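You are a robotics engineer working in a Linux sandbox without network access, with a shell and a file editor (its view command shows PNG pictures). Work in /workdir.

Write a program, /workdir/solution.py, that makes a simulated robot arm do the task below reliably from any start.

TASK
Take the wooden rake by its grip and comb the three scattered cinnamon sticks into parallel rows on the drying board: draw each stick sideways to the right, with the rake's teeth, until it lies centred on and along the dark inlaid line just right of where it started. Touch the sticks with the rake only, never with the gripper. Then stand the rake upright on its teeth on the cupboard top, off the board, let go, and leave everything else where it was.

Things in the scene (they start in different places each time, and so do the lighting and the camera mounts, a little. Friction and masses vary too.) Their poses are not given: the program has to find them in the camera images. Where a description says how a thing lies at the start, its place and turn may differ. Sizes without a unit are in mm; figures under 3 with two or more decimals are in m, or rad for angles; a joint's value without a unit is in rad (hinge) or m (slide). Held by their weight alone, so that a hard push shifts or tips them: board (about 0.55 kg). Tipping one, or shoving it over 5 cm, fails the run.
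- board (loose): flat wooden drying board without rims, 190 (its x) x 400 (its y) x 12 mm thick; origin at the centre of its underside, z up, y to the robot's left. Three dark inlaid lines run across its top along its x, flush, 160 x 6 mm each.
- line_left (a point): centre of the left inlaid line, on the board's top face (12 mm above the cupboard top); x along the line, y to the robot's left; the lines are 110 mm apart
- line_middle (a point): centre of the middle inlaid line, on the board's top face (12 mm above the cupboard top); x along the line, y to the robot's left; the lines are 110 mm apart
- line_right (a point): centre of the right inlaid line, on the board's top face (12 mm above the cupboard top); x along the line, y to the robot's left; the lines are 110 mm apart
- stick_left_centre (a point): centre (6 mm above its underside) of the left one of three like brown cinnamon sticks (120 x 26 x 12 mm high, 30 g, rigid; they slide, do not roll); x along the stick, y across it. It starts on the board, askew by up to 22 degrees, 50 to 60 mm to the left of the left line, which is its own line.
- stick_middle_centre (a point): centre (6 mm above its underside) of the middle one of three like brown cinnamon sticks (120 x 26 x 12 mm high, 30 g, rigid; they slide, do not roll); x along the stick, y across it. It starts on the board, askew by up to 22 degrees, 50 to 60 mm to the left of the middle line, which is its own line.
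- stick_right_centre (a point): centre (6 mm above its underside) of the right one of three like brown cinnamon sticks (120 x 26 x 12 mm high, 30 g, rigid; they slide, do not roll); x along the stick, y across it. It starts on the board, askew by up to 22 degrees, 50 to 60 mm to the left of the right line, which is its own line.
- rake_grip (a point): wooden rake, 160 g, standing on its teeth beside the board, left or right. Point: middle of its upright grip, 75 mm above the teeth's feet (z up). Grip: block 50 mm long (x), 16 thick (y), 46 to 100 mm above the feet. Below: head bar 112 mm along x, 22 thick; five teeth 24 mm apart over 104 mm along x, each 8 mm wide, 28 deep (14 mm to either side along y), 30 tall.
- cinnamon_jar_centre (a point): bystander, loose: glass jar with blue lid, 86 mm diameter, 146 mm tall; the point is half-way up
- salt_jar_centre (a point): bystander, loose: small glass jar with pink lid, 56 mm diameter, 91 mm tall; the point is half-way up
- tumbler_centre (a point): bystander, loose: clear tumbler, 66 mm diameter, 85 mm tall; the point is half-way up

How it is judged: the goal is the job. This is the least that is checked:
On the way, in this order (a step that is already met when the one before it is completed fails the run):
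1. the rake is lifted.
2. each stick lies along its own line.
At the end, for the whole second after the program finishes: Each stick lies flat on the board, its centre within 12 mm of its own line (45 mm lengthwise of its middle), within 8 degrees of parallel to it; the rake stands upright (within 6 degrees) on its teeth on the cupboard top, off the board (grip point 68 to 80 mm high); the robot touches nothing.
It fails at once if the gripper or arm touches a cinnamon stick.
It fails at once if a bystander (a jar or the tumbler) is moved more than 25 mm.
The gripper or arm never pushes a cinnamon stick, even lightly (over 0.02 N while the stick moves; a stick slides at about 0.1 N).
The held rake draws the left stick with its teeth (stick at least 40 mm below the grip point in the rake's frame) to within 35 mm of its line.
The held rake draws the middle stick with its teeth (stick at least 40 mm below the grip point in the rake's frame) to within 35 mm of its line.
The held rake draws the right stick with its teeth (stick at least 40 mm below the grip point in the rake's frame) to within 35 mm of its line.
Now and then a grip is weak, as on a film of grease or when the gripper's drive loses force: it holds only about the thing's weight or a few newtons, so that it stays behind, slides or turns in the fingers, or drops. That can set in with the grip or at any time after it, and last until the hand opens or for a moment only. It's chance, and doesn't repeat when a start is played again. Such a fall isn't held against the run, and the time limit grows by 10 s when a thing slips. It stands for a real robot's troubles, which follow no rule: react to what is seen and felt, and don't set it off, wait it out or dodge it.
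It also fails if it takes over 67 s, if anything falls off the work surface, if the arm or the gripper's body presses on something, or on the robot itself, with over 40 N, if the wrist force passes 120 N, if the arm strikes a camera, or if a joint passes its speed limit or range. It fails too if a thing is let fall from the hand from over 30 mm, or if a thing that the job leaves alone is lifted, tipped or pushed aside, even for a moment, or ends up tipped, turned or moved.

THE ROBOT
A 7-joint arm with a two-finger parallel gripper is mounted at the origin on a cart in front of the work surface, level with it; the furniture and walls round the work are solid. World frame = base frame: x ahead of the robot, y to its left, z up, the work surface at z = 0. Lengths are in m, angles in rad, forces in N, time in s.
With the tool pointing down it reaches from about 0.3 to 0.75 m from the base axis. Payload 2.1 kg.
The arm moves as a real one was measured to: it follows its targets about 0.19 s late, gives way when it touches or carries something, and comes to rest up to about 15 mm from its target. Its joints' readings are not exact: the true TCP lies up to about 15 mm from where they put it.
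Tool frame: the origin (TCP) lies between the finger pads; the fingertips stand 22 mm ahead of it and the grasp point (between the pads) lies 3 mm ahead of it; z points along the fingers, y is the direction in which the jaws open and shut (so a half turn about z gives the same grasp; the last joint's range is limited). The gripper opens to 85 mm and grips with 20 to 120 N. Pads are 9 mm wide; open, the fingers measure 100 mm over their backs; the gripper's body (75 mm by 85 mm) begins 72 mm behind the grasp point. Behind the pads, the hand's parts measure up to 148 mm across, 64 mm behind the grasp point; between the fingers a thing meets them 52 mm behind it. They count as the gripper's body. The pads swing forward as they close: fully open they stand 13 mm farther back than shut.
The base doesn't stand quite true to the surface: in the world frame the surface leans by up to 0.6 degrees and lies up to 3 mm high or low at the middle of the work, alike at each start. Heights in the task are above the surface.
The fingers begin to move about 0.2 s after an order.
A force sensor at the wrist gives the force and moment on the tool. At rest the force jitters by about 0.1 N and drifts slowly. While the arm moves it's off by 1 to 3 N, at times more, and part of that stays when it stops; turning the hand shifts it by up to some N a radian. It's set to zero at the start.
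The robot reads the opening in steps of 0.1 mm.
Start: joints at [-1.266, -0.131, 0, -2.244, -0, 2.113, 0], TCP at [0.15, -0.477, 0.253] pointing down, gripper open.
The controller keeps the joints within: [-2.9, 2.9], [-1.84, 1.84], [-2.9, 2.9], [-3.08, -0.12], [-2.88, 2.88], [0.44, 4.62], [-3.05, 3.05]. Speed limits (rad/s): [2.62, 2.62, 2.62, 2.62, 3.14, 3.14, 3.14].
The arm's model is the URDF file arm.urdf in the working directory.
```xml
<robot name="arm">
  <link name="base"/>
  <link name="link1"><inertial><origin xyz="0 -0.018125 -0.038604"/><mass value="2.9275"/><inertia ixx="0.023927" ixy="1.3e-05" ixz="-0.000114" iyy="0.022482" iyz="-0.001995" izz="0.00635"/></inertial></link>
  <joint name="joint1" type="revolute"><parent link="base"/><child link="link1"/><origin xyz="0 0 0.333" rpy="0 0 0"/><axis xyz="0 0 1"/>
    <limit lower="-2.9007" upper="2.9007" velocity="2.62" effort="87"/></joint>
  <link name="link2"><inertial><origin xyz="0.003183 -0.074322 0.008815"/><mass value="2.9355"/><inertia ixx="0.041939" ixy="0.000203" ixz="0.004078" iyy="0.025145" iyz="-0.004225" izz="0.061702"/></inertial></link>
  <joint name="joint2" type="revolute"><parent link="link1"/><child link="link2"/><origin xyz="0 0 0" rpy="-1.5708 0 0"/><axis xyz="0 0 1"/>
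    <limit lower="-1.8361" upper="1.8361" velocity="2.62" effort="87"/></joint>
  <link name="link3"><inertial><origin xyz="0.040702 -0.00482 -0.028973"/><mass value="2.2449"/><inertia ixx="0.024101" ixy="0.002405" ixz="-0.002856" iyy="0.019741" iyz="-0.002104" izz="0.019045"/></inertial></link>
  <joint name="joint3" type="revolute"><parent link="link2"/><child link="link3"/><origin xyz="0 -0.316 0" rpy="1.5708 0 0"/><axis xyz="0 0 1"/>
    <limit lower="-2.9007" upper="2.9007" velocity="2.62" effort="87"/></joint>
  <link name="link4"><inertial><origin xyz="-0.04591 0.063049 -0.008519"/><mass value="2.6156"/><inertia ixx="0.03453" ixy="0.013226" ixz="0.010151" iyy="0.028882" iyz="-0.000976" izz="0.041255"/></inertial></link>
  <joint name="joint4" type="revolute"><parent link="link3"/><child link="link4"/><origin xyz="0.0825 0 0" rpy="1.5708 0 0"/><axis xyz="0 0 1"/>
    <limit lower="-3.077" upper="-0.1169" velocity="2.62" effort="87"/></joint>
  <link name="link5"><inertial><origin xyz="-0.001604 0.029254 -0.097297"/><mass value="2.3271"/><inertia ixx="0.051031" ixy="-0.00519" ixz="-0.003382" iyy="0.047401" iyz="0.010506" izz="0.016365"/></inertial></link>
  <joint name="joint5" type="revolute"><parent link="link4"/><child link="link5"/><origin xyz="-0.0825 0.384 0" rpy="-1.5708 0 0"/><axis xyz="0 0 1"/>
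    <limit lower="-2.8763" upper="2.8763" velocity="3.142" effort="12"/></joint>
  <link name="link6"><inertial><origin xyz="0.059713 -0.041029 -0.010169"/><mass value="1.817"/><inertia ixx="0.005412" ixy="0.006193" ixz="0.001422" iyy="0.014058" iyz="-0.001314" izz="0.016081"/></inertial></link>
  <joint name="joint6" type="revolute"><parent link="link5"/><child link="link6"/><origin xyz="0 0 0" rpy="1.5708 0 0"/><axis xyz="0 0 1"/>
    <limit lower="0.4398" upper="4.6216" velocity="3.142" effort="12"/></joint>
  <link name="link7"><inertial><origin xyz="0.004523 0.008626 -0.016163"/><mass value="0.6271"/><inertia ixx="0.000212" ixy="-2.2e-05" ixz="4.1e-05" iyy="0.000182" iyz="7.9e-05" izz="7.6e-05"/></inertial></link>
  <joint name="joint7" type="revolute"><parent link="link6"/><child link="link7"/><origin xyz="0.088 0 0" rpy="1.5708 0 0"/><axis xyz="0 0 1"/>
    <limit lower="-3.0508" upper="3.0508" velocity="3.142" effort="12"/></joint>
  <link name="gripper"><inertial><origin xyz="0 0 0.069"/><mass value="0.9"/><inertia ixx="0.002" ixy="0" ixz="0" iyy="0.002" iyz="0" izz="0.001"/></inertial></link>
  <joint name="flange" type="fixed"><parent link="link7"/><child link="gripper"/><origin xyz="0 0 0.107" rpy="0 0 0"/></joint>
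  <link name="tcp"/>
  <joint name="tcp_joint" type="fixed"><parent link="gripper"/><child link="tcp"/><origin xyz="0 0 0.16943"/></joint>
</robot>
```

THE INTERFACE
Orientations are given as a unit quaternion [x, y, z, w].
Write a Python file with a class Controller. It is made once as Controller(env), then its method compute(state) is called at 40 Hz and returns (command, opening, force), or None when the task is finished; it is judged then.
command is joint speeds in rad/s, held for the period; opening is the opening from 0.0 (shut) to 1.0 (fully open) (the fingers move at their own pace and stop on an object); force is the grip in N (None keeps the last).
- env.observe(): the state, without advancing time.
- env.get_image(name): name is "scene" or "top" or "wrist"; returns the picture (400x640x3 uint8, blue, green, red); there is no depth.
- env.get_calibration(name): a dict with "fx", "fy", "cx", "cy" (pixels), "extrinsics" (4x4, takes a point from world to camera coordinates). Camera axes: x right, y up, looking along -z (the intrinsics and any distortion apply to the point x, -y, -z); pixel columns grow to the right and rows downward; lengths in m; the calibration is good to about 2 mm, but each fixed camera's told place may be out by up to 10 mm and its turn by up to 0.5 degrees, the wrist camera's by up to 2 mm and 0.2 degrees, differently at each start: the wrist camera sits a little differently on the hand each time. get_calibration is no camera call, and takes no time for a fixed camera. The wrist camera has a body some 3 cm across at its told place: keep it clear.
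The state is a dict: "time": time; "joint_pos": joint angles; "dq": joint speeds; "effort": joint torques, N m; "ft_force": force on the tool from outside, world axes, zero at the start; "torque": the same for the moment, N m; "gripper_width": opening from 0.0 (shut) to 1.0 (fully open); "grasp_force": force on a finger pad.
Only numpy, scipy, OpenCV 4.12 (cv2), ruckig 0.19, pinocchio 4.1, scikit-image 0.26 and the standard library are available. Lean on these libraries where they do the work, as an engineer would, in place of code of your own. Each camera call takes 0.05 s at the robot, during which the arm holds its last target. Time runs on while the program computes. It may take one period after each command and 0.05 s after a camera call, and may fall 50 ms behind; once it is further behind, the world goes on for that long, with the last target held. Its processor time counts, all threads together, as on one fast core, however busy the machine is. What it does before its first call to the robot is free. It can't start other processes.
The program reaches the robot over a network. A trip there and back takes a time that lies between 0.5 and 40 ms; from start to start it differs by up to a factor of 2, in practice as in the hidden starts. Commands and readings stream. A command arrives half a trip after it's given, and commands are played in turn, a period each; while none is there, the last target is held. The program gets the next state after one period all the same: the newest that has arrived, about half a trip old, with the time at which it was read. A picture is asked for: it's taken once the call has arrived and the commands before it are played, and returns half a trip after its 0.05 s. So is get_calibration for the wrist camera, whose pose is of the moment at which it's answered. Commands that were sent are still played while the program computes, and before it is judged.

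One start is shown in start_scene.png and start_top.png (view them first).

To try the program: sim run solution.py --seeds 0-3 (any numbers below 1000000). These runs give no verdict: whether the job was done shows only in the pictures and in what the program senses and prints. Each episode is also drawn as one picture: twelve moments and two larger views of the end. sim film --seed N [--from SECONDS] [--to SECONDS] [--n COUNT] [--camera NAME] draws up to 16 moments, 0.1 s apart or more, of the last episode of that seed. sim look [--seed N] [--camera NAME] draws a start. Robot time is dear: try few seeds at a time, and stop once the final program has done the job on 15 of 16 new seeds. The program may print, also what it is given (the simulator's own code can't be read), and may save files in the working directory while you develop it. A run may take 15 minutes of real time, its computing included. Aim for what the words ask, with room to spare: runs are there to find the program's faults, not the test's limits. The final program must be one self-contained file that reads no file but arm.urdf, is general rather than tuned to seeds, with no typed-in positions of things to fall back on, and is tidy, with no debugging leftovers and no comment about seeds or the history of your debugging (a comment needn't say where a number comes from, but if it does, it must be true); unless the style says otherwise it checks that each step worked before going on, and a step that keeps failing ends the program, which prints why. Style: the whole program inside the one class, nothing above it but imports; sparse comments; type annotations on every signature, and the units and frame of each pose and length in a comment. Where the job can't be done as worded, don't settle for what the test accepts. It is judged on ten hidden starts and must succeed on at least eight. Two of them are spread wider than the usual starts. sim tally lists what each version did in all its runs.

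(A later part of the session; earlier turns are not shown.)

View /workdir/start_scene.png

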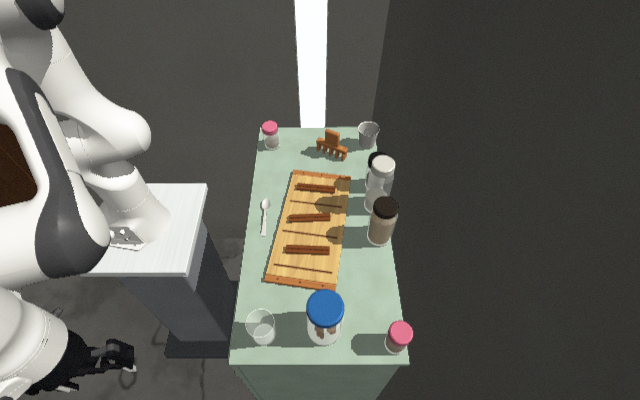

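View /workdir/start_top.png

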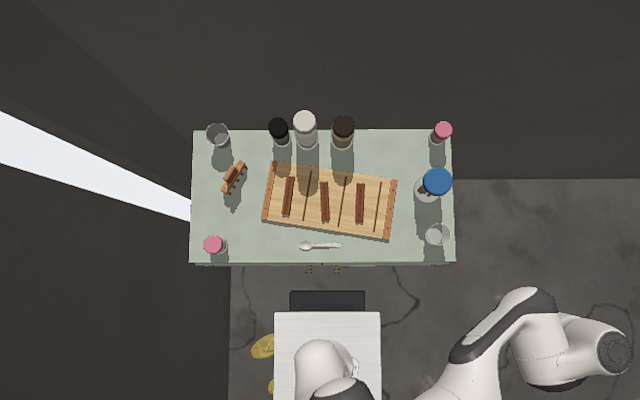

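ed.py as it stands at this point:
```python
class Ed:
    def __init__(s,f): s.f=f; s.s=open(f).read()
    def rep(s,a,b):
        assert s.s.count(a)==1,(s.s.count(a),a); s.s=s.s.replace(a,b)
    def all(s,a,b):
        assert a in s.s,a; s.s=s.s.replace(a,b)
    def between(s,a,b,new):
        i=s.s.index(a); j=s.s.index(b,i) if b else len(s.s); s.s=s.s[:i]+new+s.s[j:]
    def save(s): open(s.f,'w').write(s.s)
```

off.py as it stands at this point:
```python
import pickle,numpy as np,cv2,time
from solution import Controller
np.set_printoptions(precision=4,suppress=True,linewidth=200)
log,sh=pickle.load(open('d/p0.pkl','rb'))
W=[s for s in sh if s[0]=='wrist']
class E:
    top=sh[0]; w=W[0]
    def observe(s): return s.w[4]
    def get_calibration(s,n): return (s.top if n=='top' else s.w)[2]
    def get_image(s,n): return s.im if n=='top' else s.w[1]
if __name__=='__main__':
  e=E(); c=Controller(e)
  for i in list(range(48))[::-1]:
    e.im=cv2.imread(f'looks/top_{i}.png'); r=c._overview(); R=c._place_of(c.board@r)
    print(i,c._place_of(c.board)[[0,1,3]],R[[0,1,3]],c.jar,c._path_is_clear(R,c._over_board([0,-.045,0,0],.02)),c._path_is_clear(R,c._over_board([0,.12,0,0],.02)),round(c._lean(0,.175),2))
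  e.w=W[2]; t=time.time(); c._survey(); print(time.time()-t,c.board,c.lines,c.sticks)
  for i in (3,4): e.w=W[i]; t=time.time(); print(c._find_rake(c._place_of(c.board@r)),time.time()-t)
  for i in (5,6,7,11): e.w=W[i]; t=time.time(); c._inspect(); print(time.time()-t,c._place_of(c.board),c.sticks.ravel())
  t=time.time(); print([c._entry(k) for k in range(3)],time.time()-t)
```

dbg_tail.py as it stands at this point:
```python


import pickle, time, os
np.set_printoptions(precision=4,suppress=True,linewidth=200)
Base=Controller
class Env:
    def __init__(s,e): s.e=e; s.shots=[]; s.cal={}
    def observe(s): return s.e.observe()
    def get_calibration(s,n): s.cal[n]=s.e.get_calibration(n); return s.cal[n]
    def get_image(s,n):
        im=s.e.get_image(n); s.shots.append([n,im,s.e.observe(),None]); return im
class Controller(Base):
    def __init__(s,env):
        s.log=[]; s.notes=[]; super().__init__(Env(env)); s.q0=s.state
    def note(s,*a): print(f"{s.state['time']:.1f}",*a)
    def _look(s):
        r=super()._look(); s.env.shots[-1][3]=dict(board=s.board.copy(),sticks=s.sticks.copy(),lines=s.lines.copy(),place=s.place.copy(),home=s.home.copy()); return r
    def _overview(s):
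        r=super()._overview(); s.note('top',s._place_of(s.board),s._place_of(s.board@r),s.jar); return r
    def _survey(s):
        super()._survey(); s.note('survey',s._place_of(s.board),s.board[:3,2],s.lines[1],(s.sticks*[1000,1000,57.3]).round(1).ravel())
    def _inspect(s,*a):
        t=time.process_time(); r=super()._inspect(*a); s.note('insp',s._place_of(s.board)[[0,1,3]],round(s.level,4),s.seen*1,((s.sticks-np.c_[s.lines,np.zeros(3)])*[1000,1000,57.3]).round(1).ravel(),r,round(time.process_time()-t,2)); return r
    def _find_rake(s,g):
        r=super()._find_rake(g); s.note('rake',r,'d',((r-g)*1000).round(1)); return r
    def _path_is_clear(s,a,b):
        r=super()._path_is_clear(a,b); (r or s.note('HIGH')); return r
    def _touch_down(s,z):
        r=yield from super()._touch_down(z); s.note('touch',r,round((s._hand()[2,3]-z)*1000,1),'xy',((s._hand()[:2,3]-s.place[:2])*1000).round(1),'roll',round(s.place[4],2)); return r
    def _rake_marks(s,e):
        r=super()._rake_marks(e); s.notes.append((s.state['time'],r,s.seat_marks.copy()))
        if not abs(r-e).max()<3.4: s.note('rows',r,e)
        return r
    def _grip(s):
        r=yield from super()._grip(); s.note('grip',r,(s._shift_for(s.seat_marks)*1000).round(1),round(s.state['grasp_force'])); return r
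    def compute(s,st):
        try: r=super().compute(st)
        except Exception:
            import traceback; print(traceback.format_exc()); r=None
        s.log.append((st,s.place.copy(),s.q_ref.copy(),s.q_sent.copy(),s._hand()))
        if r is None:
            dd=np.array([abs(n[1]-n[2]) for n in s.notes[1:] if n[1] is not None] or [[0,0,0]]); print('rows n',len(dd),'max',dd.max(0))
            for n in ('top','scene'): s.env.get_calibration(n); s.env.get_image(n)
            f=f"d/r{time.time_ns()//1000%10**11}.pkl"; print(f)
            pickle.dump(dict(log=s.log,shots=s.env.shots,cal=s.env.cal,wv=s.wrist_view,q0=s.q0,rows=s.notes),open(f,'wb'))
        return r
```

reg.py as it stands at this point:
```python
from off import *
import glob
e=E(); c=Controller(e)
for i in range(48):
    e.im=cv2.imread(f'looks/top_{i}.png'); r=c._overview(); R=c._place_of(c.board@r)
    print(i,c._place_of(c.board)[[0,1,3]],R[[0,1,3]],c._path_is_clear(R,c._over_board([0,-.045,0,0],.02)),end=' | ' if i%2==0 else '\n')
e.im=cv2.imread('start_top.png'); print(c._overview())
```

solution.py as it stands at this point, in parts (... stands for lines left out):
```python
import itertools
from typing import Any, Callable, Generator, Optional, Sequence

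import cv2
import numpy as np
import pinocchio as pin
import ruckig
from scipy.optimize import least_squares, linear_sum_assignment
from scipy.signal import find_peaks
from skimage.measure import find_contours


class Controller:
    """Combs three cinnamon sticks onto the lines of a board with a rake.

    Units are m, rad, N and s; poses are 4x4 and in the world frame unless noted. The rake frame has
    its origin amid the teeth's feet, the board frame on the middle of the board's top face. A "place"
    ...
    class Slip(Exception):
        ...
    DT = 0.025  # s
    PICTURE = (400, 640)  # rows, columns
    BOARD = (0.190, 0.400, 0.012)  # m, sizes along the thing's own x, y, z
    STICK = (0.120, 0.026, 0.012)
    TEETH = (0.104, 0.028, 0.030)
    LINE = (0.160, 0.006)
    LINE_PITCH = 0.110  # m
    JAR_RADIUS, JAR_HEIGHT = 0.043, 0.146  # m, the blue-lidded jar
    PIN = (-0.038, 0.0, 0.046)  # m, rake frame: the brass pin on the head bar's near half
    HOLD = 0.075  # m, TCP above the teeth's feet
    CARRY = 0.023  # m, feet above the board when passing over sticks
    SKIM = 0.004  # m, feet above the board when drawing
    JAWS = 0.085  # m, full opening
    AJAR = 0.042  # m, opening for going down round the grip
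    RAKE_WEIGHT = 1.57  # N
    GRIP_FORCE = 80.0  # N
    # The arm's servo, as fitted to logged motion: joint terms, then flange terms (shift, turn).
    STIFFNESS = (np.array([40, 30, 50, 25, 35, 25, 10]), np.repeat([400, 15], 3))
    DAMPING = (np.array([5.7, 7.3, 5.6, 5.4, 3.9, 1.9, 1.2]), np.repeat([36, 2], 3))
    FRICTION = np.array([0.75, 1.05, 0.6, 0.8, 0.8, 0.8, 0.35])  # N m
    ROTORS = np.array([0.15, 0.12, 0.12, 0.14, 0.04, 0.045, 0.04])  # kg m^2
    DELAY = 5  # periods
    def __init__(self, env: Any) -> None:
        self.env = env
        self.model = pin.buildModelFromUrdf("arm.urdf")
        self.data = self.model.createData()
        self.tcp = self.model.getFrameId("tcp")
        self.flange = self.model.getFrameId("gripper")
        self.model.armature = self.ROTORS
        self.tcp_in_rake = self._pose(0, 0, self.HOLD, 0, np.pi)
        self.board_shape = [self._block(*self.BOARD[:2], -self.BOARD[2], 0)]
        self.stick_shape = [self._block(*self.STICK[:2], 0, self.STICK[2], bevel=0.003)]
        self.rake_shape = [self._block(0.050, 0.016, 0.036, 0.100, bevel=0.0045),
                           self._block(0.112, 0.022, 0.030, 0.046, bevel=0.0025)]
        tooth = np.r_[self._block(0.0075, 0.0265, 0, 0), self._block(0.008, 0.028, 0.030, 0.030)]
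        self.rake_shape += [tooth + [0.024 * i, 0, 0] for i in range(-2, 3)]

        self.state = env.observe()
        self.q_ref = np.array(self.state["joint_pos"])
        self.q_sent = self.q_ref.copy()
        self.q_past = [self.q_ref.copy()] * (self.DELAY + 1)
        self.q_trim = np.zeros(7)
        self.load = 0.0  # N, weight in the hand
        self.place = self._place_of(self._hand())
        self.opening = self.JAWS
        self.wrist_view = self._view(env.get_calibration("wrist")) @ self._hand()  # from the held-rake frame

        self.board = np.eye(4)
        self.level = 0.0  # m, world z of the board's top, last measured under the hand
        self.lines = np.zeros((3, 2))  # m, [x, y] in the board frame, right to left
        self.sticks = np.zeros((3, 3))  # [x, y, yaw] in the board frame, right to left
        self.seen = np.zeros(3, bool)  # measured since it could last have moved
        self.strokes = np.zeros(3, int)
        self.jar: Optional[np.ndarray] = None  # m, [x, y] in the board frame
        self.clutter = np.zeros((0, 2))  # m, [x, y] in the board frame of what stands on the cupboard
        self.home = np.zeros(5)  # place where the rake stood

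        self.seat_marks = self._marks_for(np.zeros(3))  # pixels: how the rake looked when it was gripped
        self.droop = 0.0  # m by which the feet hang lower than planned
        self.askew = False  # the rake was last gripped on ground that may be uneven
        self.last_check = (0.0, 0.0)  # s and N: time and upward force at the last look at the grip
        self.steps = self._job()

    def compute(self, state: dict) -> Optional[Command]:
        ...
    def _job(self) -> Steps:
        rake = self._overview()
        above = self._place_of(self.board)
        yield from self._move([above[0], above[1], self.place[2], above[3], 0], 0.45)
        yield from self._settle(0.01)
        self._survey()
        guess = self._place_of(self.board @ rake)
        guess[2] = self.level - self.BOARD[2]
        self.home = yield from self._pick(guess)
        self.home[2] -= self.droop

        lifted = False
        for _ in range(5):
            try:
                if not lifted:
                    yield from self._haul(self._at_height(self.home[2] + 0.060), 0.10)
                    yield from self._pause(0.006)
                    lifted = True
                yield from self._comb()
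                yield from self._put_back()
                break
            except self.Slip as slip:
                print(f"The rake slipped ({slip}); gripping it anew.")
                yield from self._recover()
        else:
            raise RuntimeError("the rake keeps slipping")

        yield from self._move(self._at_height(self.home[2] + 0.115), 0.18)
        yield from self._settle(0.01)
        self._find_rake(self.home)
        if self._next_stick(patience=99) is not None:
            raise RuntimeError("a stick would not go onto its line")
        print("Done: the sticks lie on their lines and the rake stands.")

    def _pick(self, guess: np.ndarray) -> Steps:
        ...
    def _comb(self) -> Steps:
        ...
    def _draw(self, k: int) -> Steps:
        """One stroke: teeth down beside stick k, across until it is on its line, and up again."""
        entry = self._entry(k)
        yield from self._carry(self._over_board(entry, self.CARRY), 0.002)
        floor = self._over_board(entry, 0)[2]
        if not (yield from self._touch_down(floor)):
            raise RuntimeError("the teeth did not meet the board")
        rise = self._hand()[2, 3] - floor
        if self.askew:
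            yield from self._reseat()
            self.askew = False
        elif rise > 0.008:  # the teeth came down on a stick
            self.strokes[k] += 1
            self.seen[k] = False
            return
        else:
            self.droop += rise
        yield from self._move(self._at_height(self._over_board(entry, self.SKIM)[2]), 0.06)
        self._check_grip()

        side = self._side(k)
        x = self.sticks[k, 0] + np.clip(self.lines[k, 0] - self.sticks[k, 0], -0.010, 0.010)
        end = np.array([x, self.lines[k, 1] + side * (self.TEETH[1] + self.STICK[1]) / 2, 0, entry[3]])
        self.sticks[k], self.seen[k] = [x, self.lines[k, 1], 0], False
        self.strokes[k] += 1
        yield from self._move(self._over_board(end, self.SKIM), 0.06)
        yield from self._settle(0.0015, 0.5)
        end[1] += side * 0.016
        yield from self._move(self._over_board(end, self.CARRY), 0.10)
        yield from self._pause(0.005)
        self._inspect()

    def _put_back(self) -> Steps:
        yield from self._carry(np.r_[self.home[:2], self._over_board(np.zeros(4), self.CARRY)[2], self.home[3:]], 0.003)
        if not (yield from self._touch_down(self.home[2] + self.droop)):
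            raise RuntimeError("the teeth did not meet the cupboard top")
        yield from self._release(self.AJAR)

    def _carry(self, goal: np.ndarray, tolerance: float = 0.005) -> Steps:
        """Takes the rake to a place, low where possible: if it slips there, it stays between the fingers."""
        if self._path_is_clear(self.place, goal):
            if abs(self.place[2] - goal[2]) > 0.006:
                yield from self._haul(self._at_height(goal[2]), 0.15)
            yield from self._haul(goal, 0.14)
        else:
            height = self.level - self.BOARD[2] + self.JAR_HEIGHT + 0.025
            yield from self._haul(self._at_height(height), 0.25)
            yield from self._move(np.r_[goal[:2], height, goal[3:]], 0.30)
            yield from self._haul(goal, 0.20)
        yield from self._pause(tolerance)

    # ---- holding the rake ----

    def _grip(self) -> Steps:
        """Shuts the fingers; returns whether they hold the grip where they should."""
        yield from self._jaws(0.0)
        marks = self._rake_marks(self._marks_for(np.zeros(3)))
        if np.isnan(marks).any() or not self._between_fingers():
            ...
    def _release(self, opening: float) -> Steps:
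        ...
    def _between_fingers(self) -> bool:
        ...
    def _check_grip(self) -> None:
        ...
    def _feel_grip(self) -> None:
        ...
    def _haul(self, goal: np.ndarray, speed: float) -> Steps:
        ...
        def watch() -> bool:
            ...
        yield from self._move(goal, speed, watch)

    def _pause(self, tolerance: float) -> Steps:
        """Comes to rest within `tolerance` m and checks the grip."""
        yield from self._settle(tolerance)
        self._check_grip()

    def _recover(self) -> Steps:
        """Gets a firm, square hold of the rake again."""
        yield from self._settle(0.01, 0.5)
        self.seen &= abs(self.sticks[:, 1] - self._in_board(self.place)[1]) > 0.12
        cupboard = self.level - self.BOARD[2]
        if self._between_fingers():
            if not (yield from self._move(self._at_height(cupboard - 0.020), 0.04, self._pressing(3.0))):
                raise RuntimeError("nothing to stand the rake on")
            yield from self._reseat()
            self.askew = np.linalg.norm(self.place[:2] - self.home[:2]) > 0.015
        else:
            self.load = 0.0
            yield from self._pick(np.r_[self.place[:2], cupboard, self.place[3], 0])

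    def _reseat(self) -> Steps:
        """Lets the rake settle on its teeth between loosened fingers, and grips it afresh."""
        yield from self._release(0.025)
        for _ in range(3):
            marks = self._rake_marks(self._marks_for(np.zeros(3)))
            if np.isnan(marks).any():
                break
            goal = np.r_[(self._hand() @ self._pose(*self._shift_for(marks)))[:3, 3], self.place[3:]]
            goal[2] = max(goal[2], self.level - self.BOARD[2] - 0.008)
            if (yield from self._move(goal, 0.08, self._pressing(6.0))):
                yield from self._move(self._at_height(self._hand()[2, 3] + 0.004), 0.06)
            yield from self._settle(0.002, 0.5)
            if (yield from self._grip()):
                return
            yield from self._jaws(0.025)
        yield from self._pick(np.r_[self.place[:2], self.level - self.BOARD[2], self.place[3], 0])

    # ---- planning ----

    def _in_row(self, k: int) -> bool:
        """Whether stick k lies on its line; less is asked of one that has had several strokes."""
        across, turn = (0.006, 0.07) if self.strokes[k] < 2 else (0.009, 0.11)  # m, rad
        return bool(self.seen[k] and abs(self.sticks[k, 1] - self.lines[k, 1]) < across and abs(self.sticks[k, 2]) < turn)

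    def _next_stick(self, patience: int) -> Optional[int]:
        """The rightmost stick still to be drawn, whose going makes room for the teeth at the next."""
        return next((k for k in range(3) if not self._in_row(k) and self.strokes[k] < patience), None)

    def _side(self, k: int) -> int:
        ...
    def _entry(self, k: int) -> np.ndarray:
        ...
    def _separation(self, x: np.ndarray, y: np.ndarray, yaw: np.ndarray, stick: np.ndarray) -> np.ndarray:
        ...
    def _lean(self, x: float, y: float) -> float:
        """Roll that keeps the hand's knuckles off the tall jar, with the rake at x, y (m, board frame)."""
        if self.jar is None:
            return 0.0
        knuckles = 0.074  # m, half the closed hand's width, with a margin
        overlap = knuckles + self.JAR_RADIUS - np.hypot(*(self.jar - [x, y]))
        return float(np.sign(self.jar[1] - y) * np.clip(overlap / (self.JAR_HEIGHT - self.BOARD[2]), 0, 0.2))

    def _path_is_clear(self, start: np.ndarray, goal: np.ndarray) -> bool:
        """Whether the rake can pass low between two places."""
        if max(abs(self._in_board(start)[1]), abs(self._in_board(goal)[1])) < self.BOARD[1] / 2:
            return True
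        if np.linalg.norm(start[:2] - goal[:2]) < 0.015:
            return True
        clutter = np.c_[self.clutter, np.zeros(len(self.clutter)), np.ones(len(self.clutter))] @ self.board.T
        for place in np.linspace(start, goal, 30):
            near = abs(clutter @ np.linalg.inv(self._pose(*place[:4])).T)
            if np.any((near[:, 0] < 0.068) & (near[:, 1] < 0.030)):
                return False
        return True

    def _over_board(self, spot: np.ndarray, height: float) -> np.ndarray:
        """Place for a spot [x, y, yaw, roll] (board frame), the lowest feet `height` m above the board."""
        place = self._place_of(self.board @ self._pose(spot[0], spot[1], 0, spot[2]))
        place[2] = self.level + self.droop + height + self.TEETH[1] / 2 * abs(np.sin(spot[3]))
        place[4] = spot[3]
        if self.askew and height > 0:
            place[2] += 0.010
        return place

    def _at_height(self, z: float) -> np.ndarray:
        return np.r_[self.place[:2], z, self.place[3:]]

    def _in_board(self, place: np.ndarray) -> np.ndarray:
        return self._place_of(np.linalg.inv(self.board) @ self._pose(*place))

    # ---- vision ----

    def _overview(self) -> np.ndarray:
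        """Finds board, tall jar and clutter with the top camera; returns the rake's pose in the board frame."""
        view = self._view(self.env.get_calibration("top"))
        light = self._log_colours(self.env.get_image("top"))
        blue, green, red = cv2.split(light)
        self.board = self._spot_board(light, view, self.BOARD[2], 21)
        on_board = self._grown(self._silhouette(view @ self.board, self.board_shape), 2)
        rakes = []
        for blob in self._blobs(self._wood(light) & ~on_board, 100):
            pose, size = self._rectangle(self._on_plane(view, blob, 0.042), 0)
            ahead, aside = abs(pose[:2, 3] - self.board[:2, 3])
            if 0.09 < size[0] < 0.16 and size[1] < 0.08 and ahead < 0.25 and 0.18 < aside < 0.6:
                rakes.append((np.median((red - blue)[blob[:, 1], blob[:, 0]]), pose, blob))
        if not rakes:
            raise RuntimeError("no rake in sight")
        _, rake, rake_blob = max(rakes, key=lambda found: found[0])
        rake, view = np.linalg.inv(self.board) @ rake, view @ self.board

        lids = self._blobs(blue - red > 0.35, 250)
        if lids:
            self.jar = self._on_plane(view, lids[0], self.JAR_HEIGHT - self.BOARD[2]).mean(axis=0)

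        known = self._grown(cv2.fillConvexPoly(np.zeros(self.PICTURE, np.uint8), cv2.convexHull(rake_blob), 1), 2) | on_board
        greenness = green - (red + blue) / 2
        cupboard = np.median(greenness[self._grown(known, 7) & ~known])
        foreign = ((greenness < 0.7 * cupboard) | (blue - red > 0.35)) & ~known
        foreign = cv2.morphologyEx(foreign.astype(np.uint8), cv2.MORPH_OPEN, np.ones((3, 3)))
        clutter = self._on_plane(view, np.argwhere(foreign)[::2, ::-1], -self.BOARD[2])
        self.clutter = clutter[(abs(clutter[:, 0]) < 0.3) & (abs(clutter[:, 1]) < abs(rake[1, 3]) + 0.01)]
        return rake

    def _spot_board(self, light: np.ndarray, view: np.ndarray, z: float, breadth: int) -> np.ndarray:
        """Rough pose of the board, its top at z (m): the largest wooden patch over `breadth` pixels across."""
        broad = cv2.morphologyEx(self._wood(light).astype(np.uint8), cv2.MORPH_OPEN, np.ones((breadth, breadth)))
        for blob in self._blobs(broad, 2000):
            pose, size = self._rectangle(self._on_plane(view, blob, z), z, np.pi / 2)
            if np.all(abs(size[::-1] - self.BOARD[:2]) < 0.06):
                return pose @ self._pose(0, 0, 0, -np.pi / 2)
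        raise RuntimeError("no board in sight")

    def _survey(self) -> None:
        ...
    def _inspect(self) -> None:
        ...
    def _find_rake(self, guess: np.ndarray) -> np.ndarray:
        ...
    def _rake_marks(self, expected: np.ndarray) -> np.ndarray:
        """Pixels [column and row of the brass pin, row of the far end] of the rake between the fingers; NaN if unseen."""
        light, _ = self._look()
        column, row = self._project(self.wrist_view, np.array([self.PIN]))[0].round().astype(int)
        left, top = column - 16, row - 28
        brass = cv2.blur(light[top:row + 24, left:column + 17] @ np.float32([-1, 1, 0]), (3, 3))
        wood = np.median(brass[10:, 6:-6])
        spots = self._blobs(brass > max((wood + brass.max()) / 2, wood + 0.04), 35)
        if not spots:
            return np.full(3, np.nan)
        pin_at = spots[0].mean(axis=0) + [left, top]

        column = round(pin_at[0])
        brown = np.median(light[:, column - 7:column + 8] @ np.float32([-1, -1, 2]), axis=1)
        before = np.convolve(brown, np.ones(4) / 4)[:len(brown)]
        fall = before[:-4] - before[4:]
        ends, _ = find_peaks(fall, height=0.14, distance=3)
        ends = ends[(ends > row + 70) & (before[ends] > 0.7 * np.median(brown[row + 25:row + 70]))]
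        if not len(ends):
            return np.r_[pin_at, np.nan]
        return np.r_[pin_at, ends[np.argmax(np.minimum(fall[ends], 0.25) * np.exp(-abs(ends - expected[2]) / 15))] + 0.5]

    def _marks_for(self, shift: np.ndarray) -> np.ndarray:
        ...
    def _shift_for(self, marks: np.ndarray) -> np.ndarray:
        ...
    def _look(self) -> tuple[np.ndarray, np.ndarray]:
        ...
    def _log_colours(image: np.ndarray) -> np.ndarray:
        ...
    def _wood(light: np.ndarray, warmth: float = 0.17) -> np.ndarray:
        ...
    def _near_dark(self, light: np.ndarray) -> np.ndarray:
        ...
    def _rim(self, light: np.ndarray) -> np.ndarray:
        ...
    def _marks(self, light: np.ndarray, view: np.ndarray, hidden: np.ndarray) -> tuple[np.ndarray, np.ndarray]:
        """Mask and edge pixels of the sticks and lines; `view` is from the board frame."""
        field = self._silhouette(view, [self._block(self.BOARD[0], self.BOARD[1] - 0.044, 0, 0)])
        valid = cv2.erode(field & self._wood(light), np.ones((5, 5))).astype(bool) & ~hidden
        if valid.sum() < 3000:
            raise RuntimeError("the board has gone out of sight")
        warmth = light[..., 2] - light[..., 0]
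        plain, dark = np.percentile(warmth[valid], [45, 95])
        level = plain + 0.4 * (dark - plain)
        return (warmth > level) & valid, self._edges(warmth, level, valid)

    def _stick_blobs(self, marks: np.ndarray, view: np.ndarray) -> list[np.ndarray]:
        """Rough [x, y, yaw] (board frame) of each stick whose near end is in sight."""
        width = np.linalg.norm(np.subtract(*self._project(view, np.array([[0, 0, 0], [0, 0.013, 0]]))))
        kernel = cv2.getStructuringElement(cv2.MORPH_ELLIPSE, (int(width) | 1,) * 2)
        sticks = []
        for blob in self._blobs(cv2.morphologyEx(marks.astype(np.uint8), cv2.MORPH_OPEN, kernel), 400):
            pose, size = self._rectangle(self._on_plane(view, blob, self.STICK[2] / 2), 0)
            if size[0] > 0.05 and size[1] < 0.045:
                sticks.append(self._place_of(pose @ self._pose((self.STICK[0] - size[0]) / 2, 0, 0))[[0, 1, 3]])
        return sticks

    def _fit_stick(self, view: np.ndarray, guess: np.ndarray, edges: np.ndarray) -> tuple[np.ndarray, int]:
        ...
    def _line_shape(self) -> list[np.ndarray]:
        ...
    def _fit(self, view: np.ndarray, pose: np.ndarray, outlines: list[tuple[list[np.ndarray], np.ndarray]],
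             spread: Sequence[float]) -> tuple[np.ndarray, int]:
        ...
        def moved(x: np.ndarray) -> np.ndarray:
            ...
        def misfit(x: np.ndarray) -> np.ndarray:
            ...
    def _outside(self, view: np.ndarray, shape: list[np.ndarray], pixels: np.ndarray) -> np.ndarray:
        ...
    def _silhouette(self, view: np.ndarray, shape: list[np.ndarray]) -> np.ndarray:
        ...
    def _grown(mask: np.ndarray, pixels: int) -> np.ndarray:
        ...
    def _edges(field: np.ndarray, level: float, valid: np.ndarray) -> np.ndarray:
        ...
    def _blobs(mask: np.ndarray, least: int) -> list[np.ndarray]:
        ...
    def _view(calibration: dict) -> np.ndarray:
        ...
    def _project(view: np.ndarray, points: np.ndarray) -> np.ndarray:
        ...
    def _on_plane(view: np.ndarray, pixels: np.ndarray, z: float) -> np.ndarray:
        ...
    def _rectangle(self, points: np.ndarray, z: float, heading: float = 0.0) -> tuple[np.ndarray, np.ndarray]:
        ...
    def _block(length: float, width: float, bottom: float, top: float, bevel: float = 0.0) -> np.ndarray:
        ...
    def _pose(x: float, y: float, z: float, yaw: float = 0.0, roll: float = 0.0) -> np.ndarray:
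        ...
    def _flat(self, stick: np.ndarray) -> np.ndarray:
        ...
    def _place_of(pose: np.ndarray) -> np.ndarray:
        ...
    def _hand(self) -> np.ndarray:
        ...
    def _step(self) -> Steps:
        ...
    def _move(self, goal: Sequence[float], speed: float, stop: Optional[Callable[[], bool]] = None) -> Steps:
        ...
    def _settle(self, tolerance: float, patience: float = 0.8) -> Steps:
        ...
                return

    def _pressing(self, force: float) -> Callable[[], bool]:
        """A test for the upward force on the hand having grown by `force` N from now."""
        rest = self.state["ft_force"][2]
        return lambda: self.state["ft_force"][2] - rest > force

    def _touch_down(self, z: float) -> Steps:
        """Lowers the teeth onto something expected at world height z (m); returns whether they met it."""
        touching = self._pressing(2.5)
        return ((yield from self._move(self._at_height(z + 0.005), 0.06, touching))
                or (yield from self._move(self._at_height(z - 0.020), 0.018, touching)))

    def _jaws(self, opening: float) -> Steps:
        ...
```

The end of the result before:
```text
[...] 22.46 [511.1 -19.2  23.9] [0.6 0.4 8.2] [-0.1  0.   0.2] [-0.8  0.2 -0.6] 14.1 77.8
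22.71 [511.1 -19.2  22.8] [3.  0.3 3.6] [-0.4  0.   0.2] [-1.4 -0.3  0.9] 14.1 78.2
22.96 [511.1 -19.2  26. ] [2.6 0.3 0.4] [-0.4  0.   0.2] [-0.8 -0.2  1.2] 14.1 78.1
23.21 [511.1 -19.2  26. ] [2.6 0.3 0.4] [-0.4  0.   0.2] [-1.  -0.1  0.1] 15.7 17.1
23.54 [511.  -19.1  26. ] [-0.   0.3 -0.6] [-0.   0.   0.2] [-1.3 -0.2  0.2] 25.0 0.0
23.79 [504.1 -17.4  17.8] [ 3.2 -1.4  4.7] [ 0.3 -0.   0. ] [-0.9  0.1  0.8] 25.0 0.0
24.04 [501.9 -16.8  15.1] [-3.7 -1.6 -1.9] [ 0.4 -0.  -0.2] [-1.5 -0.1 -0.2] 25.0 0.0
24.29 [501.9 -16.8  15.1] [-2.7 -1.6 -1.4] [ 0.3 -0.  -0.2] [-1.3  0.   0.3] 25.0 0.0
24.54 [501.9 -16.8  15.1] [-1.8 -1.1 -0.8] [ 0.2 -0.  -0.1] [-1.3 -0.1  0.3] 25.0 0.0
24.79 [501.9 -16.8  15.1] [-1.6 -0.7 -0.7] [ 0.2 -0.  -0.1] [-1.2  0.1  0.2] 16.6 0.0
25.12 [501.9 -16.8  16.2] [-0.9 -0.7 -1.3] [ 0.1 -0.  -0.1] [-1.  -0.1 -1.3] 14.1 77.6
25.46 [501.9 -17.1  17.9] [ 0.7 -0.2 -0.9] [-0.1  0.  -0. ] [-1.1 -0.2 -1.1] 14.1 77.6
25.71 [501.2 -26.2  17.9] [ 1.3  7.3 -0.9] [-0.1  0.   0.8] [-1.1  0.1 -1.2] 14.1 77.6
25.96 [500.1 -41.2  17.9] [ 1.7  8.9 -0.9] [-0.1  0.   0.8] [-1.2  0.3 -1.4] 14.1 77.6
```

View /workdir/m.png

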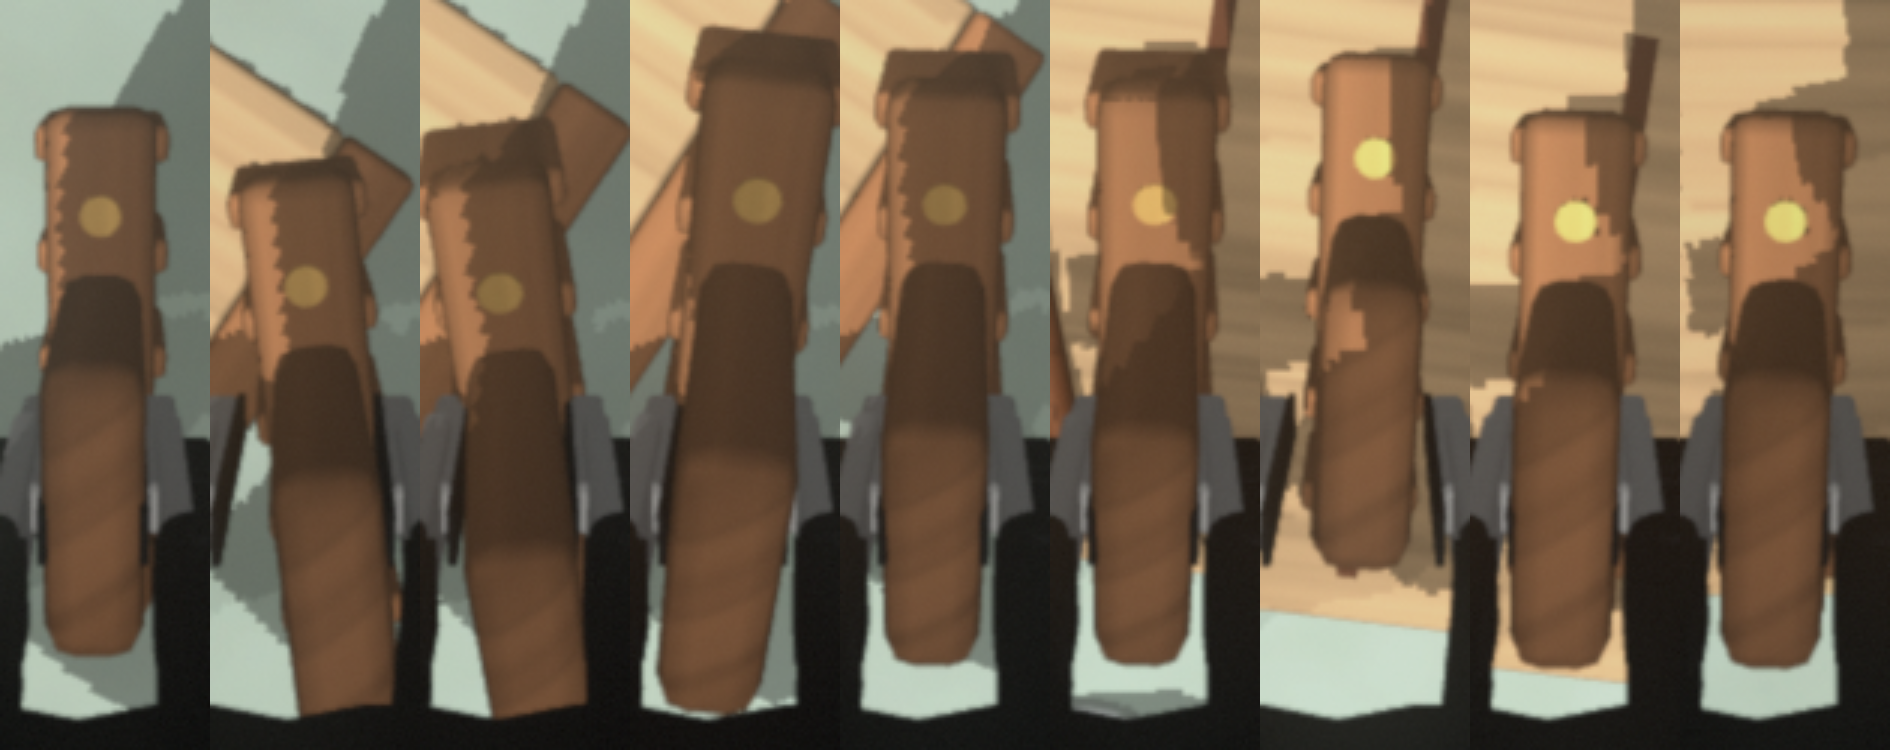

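```bash
cd /workdir; python - <<'E'
from ed import Ed
e=Ed('solution.py')
e.rep("from scipy.signal import find_peaks\n","from scipy.signal import find_peaks\nfrom scipy.spatial import KDTree\n")
e.between("        warmth = light[..., 2] - light[..., 0]\n        plain","    def _stick_blobs",'''        redness = light[..., 2] - light[..., 1]
        plain, dark = np.percentile(redness[valid], [60, 96])
        level = max(plain + 0.4 * (dark - plain), 0.6 * dark)
        return (redness > level) & valid, self._edges(redness, level, valid)

''')
e.rep("        column = round(pin_at[0])\n","")
e.between("    def _carry","    # ---- holding",'''    def _carry(self, goal: np.ndarray, tolerance: float = 0.005) -> Steps:
        """Takes the rake to a place, low where possible: if it slips there, it stays between the fingers."""
        route = self._low_route(self._at_height(goal[2]), goal)
        if route is None:
            height = self.level - self.BOARD[2] + self.JAR_HEIGHT + 0.020
            route = [self._at_height(height), np.r_[goal[:2], height, goal[3:]], goal]
        elif abs(self.place[2] - goal[2]) > 0.006:
            route.insert(0, self._at_height(goal[2]))
        for place in route:
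            yield from self._haul(place, 0.14)
        yield from self._pause(tolerance)

''')
e.between("    def _path_is_clear","    def _over_board",'''    def _low_route(self, start: np.ndarray, goal: np.ndarray) -> Optional[list[np.ndarray]]:
        """Places leading round the clutter from start to goal with at most one turn, or None."""
        ends = np.array([self._in_board(start)[1], self._in_board(goal)[1]])
        if np.all(abs(ends) < self.BOARD[1] / 2) or np.linalg.norm(start[:2] - goal[:2]) < 0.015:
            return [goal]
        clutter = KDTree(self.clutter)

        def room(places: np.ndarray) -> float:
            """Least distance (m) from the rake's long axis to the clutter."""
            axis = np.c_[np.cos(places[:, 3]), np.sin(places[:, 3])]
            return clutter.query([places[:, :2] + x * axis for x in np.linspace(-0.044, 0.044, 5)], distance_upper_bound=0.05)[0].min()

        needed = min(0.036, room(np.array([start, goal])) - 0.002)
        routes = [[goal]]
        for x, y, yaw in itertools.product(np.linspace(-0.10, 0.10, 9), np.linspace(*ends, 9), (start[3], goal[3])):
            routes.append([np.r_[(self.board @ [x, y, 0, 1])[:2], goal[2], yaw, 0], goal])
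        routes.sort(key=lambda route: np.linalg.norm(np.diff([start] + route, axis=0)[:, :2], axis=1).sum() + 0.01 * len(route))
        for route in routes:
            if room(np.vstack([np.linspace(a, b, 30) for a, b in zip([start] + route, route)])) > max(needed, 0.012):
                return route
        return None

''')
e.rep("        self.clutter = np.zeros((0, 2))  # m, [x, y] in the board frame of what stands on the cupboard","        self.clutter = np.zeros((0, 2))  # m, world [x, y] of all that is not bare cupboard top, board or rake")
e.between("        clutter = self._on_plane(view, np.argwhere","    def _spot_board",'''        clutter = self._on_plane(view, np.argwhere(foreign)[:, ::-1], -self.BOARD[2])
        return rake, clutter[(abs(clutter[:, 0]) < 0.3) & (abs(clutter[:, 1]) < abs(rake[1, 3]) + 0.01)]

''')
e.rep('''    def _overview(self) -> np.ndarray:
        """Finds board, tall jar and clutter with the top camera; returns the rake's pose in the board frame."""''','''    def _overview(self) -> tuple[np.ndarray, np.ndarray]:
        """Finds board and tall jar with the top camera; returns the rake's pose and the clutter (board frame)."""''')
e.rep("        rake = self._overview()","        rake, clutter = self._overview()")
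e.rep("        self.home[2] -= self.droop\n","        self.home[2] -= self.droop\n        self.clutter = (clutter - rake[:2, 3]) @ self.board[:2, :2].T + self.home[:2]\n")
e.between("    def _recover","    # ---- planning",'''    def _recover(self) -> Steps:
        """Gets a firm hold of the rake again, where it has come down."""
        yield from self._settle(0.01, 0.5)
        self.seen &= abs(self.sticks[:, 1] - self._in_board(self.place)[1]) > 0.12
        cupboard = self.level - self.BOARD[2]
        if self._between_fingers():
            if not (yield from self._move(self._at_height(cupboard - 0.020), 0.04, self._pressing(3.0))):
                raise RuntimeError("nothing to stand the rake on")
            yield from self._release(self.LOOSE)
            yield from self._move(self._at_height(self.place[2] + 0.008), 0.08)
            self.askew = np.linalg.norm(self.place[:2] - self.home[:2]) > 0.015
            if (yield from self._reseat()):
                return
        self.load, self.askew = 0.0, False
        yield from self._pick(np.r_[self.place[:2], cupboard, self.place[3], 0])

    def _reseat(self) -> Steps:
        """Centres the loosened fingers on the standing rake and grips it; returns whether that worked."""
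        for attempt in range(5):
            yield from self._settle(0.002, 0.4)
            marks = self._rake_marks(self._marks_for(np.zeros(3)))
            if np.isnan(marks).any():
                break
            shift = self._shift_for(marks)
            if np.all(abs(shift) < 0.003 + 0.002 * attempt):
                if (yield from self._grip()):
                    return True
                yield from self._jaws(self.LOOSE)
                continue
            step = np.clip(shift, [-0.012, -0.004, -0.040], [0.012, 0.004, 0.012])
            goal = np.r_[(self._hand() @ np.r_[step, 1])[:3], self.place[3:]]
            goal[2] = max(goal[2], self.level - self.BOARD[2] - 0.006)
            if (yield from self._move(goal, 0.08, self._pressing(5.0))):
                yield from self._move(self._at_height(self._hand()[2, 3] + 0.006), 0.08)
        return False

''')
e.rep('''            yield from self._reseat()
            self.askew = False
''','''            self.askew = False
            yield from self._release(self.LOOSE)
            if not (yield from self._reseat()):
                raise RuntimeError("the rake could not be gripped on the board")
''')
e.rep("    RAKE_WEIGHT =","    LOOSE = 0.024  # m, opening in which the rake can settle but not topple\n    RAKE_WEIGHT =")
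e.save()
e=Ed('dbg_tail.py')
e.between("    def _path_is_clear","    def _touch_down",'''    def _low_route(s,a,b):
        t=time.process_time(); r=super()._low_route(a,b)
        if r is None or len(r)>1: s.note('ROUTE',a,r,time.process_time()-t)
        return r
''')
e.rep("s.board@r)","s.board@r[0])")
e.save()
E
cat > reg.py <<'E'
from off import *
import glob
e=E(); c=Controller(e); out=[]; P=c._view(e.top[2])
for i in range(48):
    e.im=cv2.imread(f'looks/top_{i}.png'); r,cl=c._overview(); R=c._place_of(c.board@r); c.clutter=(cl-r[:2,3])@c.board[:2,:2].T+R[:2]
    t=time.time(); a=c._over_board([0,-.045,0,0],.02); b=c._over_board([0,.11,0,0],.02); rs=[c._low_route(R,a),c._low_route(b,R)]
    if any(x is None or len(x)>1 for x in rs):
        print(i,[None if x is None else len(x) for x in rs],time.time()-t); im=cv2.resize(e.im,None,fx=3,fy=3,interpolation=cv2.INTER_CUBIC)
        for s,rt,col in zip((R,b),rs,((0,0,255),(255,0,0))):
            for u,v in zip([s]+(rt or []),rt or []):
                for p in np.linspace(u,v,7): cv2.polylines(im,[cv2.convexHull((c._project(P@c._pose(p[0],p[1],0,p[3]),c._block(.112,.028,0,0))*3).astype(np.int32))],True,col)
        out.append(im[330:830,520:1420])
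while len(out)%2: out.append(out[0]*0)
cv2.imwrite('m.png',np.vstack([np.hstack(out[i:i+2]) for i in range(0,len(out),2)]))
E
python reg.py
cat > replay.py <<'E'
from off import *
import glob,sys
e=E(); c=Controller(e)
for f in sorted(glob.glob('d/r*.pkl')):
    D=pickle.load(open(f,'rb')); S=[s for s in D['shots'] if s[0]=='wrist']; c.wrist_view=D['wv']
    if f<'d/r178': c.tcp_in_rake=c._pose(0,0,.074,0,np.pi)
    else: c.tcp_in_rake=c._pose(0,0,.075,0,np.pi)
    s=S[0]; e.w=(0,s[1],0,0,s[2]); c.board=s[3]['board']
    try: c._survey(); print(f,c.lines[1],(c.sticks*[1000,1000,57.3]).round(1).ravel())
    except RuntimeError as x: print(f,x)
E
python replay.py
```

View /workdir/m.png

```text
8 [1, 2] 0.031046152114868164
9 [2, 2] 0.1652672290802002
16 [2, 2] 0.11941719055175781
25 [2, 2] 0.18860650062561035
40 [2, 2] 0.15819668769836426
41 [1, 2] 0.0543820858001709
47 [1, 2] 0.03196907043457031
d/r17157576696.pkl [ 0.0007 -0.0404] [ -4.7 -92.5  -2.   12.5  10.9   1.7  -4.7 125.1  -4.2]
d/r17161034134.pkl [ 0.0005 -0.0402] [ 10.8 -99.9 -14.1   1.6  19.3 -21.7   9.7 129.6  10. ]
d/r17822632295.pkl [ 0.0002 -0.0402] [  13.1 -100.1    4.4    7.6   18.1   -3.8    1.5  126.2  -18.1]
d/r17846771012.pkl [ 0.0003 -0.0401] [  4.3 -99.8  -7.9   3.5  17.3 -17.1   6.  129.7  -7.1]
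d/r17848506713.pkl [ 0.0005 -0.0403] [-14.6 -92.4  12.5 -13.6  14.3 -19.1   6.5 129.9  18.1]
d/r18227152197.pkl [ 0.0003 -0.04  ] [-13.  -95.3  -4.8   7.   14.9  -6.6   4.9 129.1 -12.3]
d/r18505131240.pkl [ 0.0005 -0.04  ] [ -0.6 -96.9  12.9 -13.6  15.8 -19.7  -1.  130.1  14.5]
d/r18919436070.pkl [ 0.0006 -0.04  ] [  2.3 -90.8  16.8  -0.8  20.1  14.6   2.1 122.1  -6.9]
d/r19117889498.pkl [ 0.0006 -0.0401] [ -5.1 -96.2  20.7  -4.5  16.4  15.7  10.7 123.9   4.4]
d/r19135473786.pkl [ 0.0007 -0.0403] [  4.4 -92.2 -12.  -11.1  14.5  18.5 -12.3 130.5  12.2]
```

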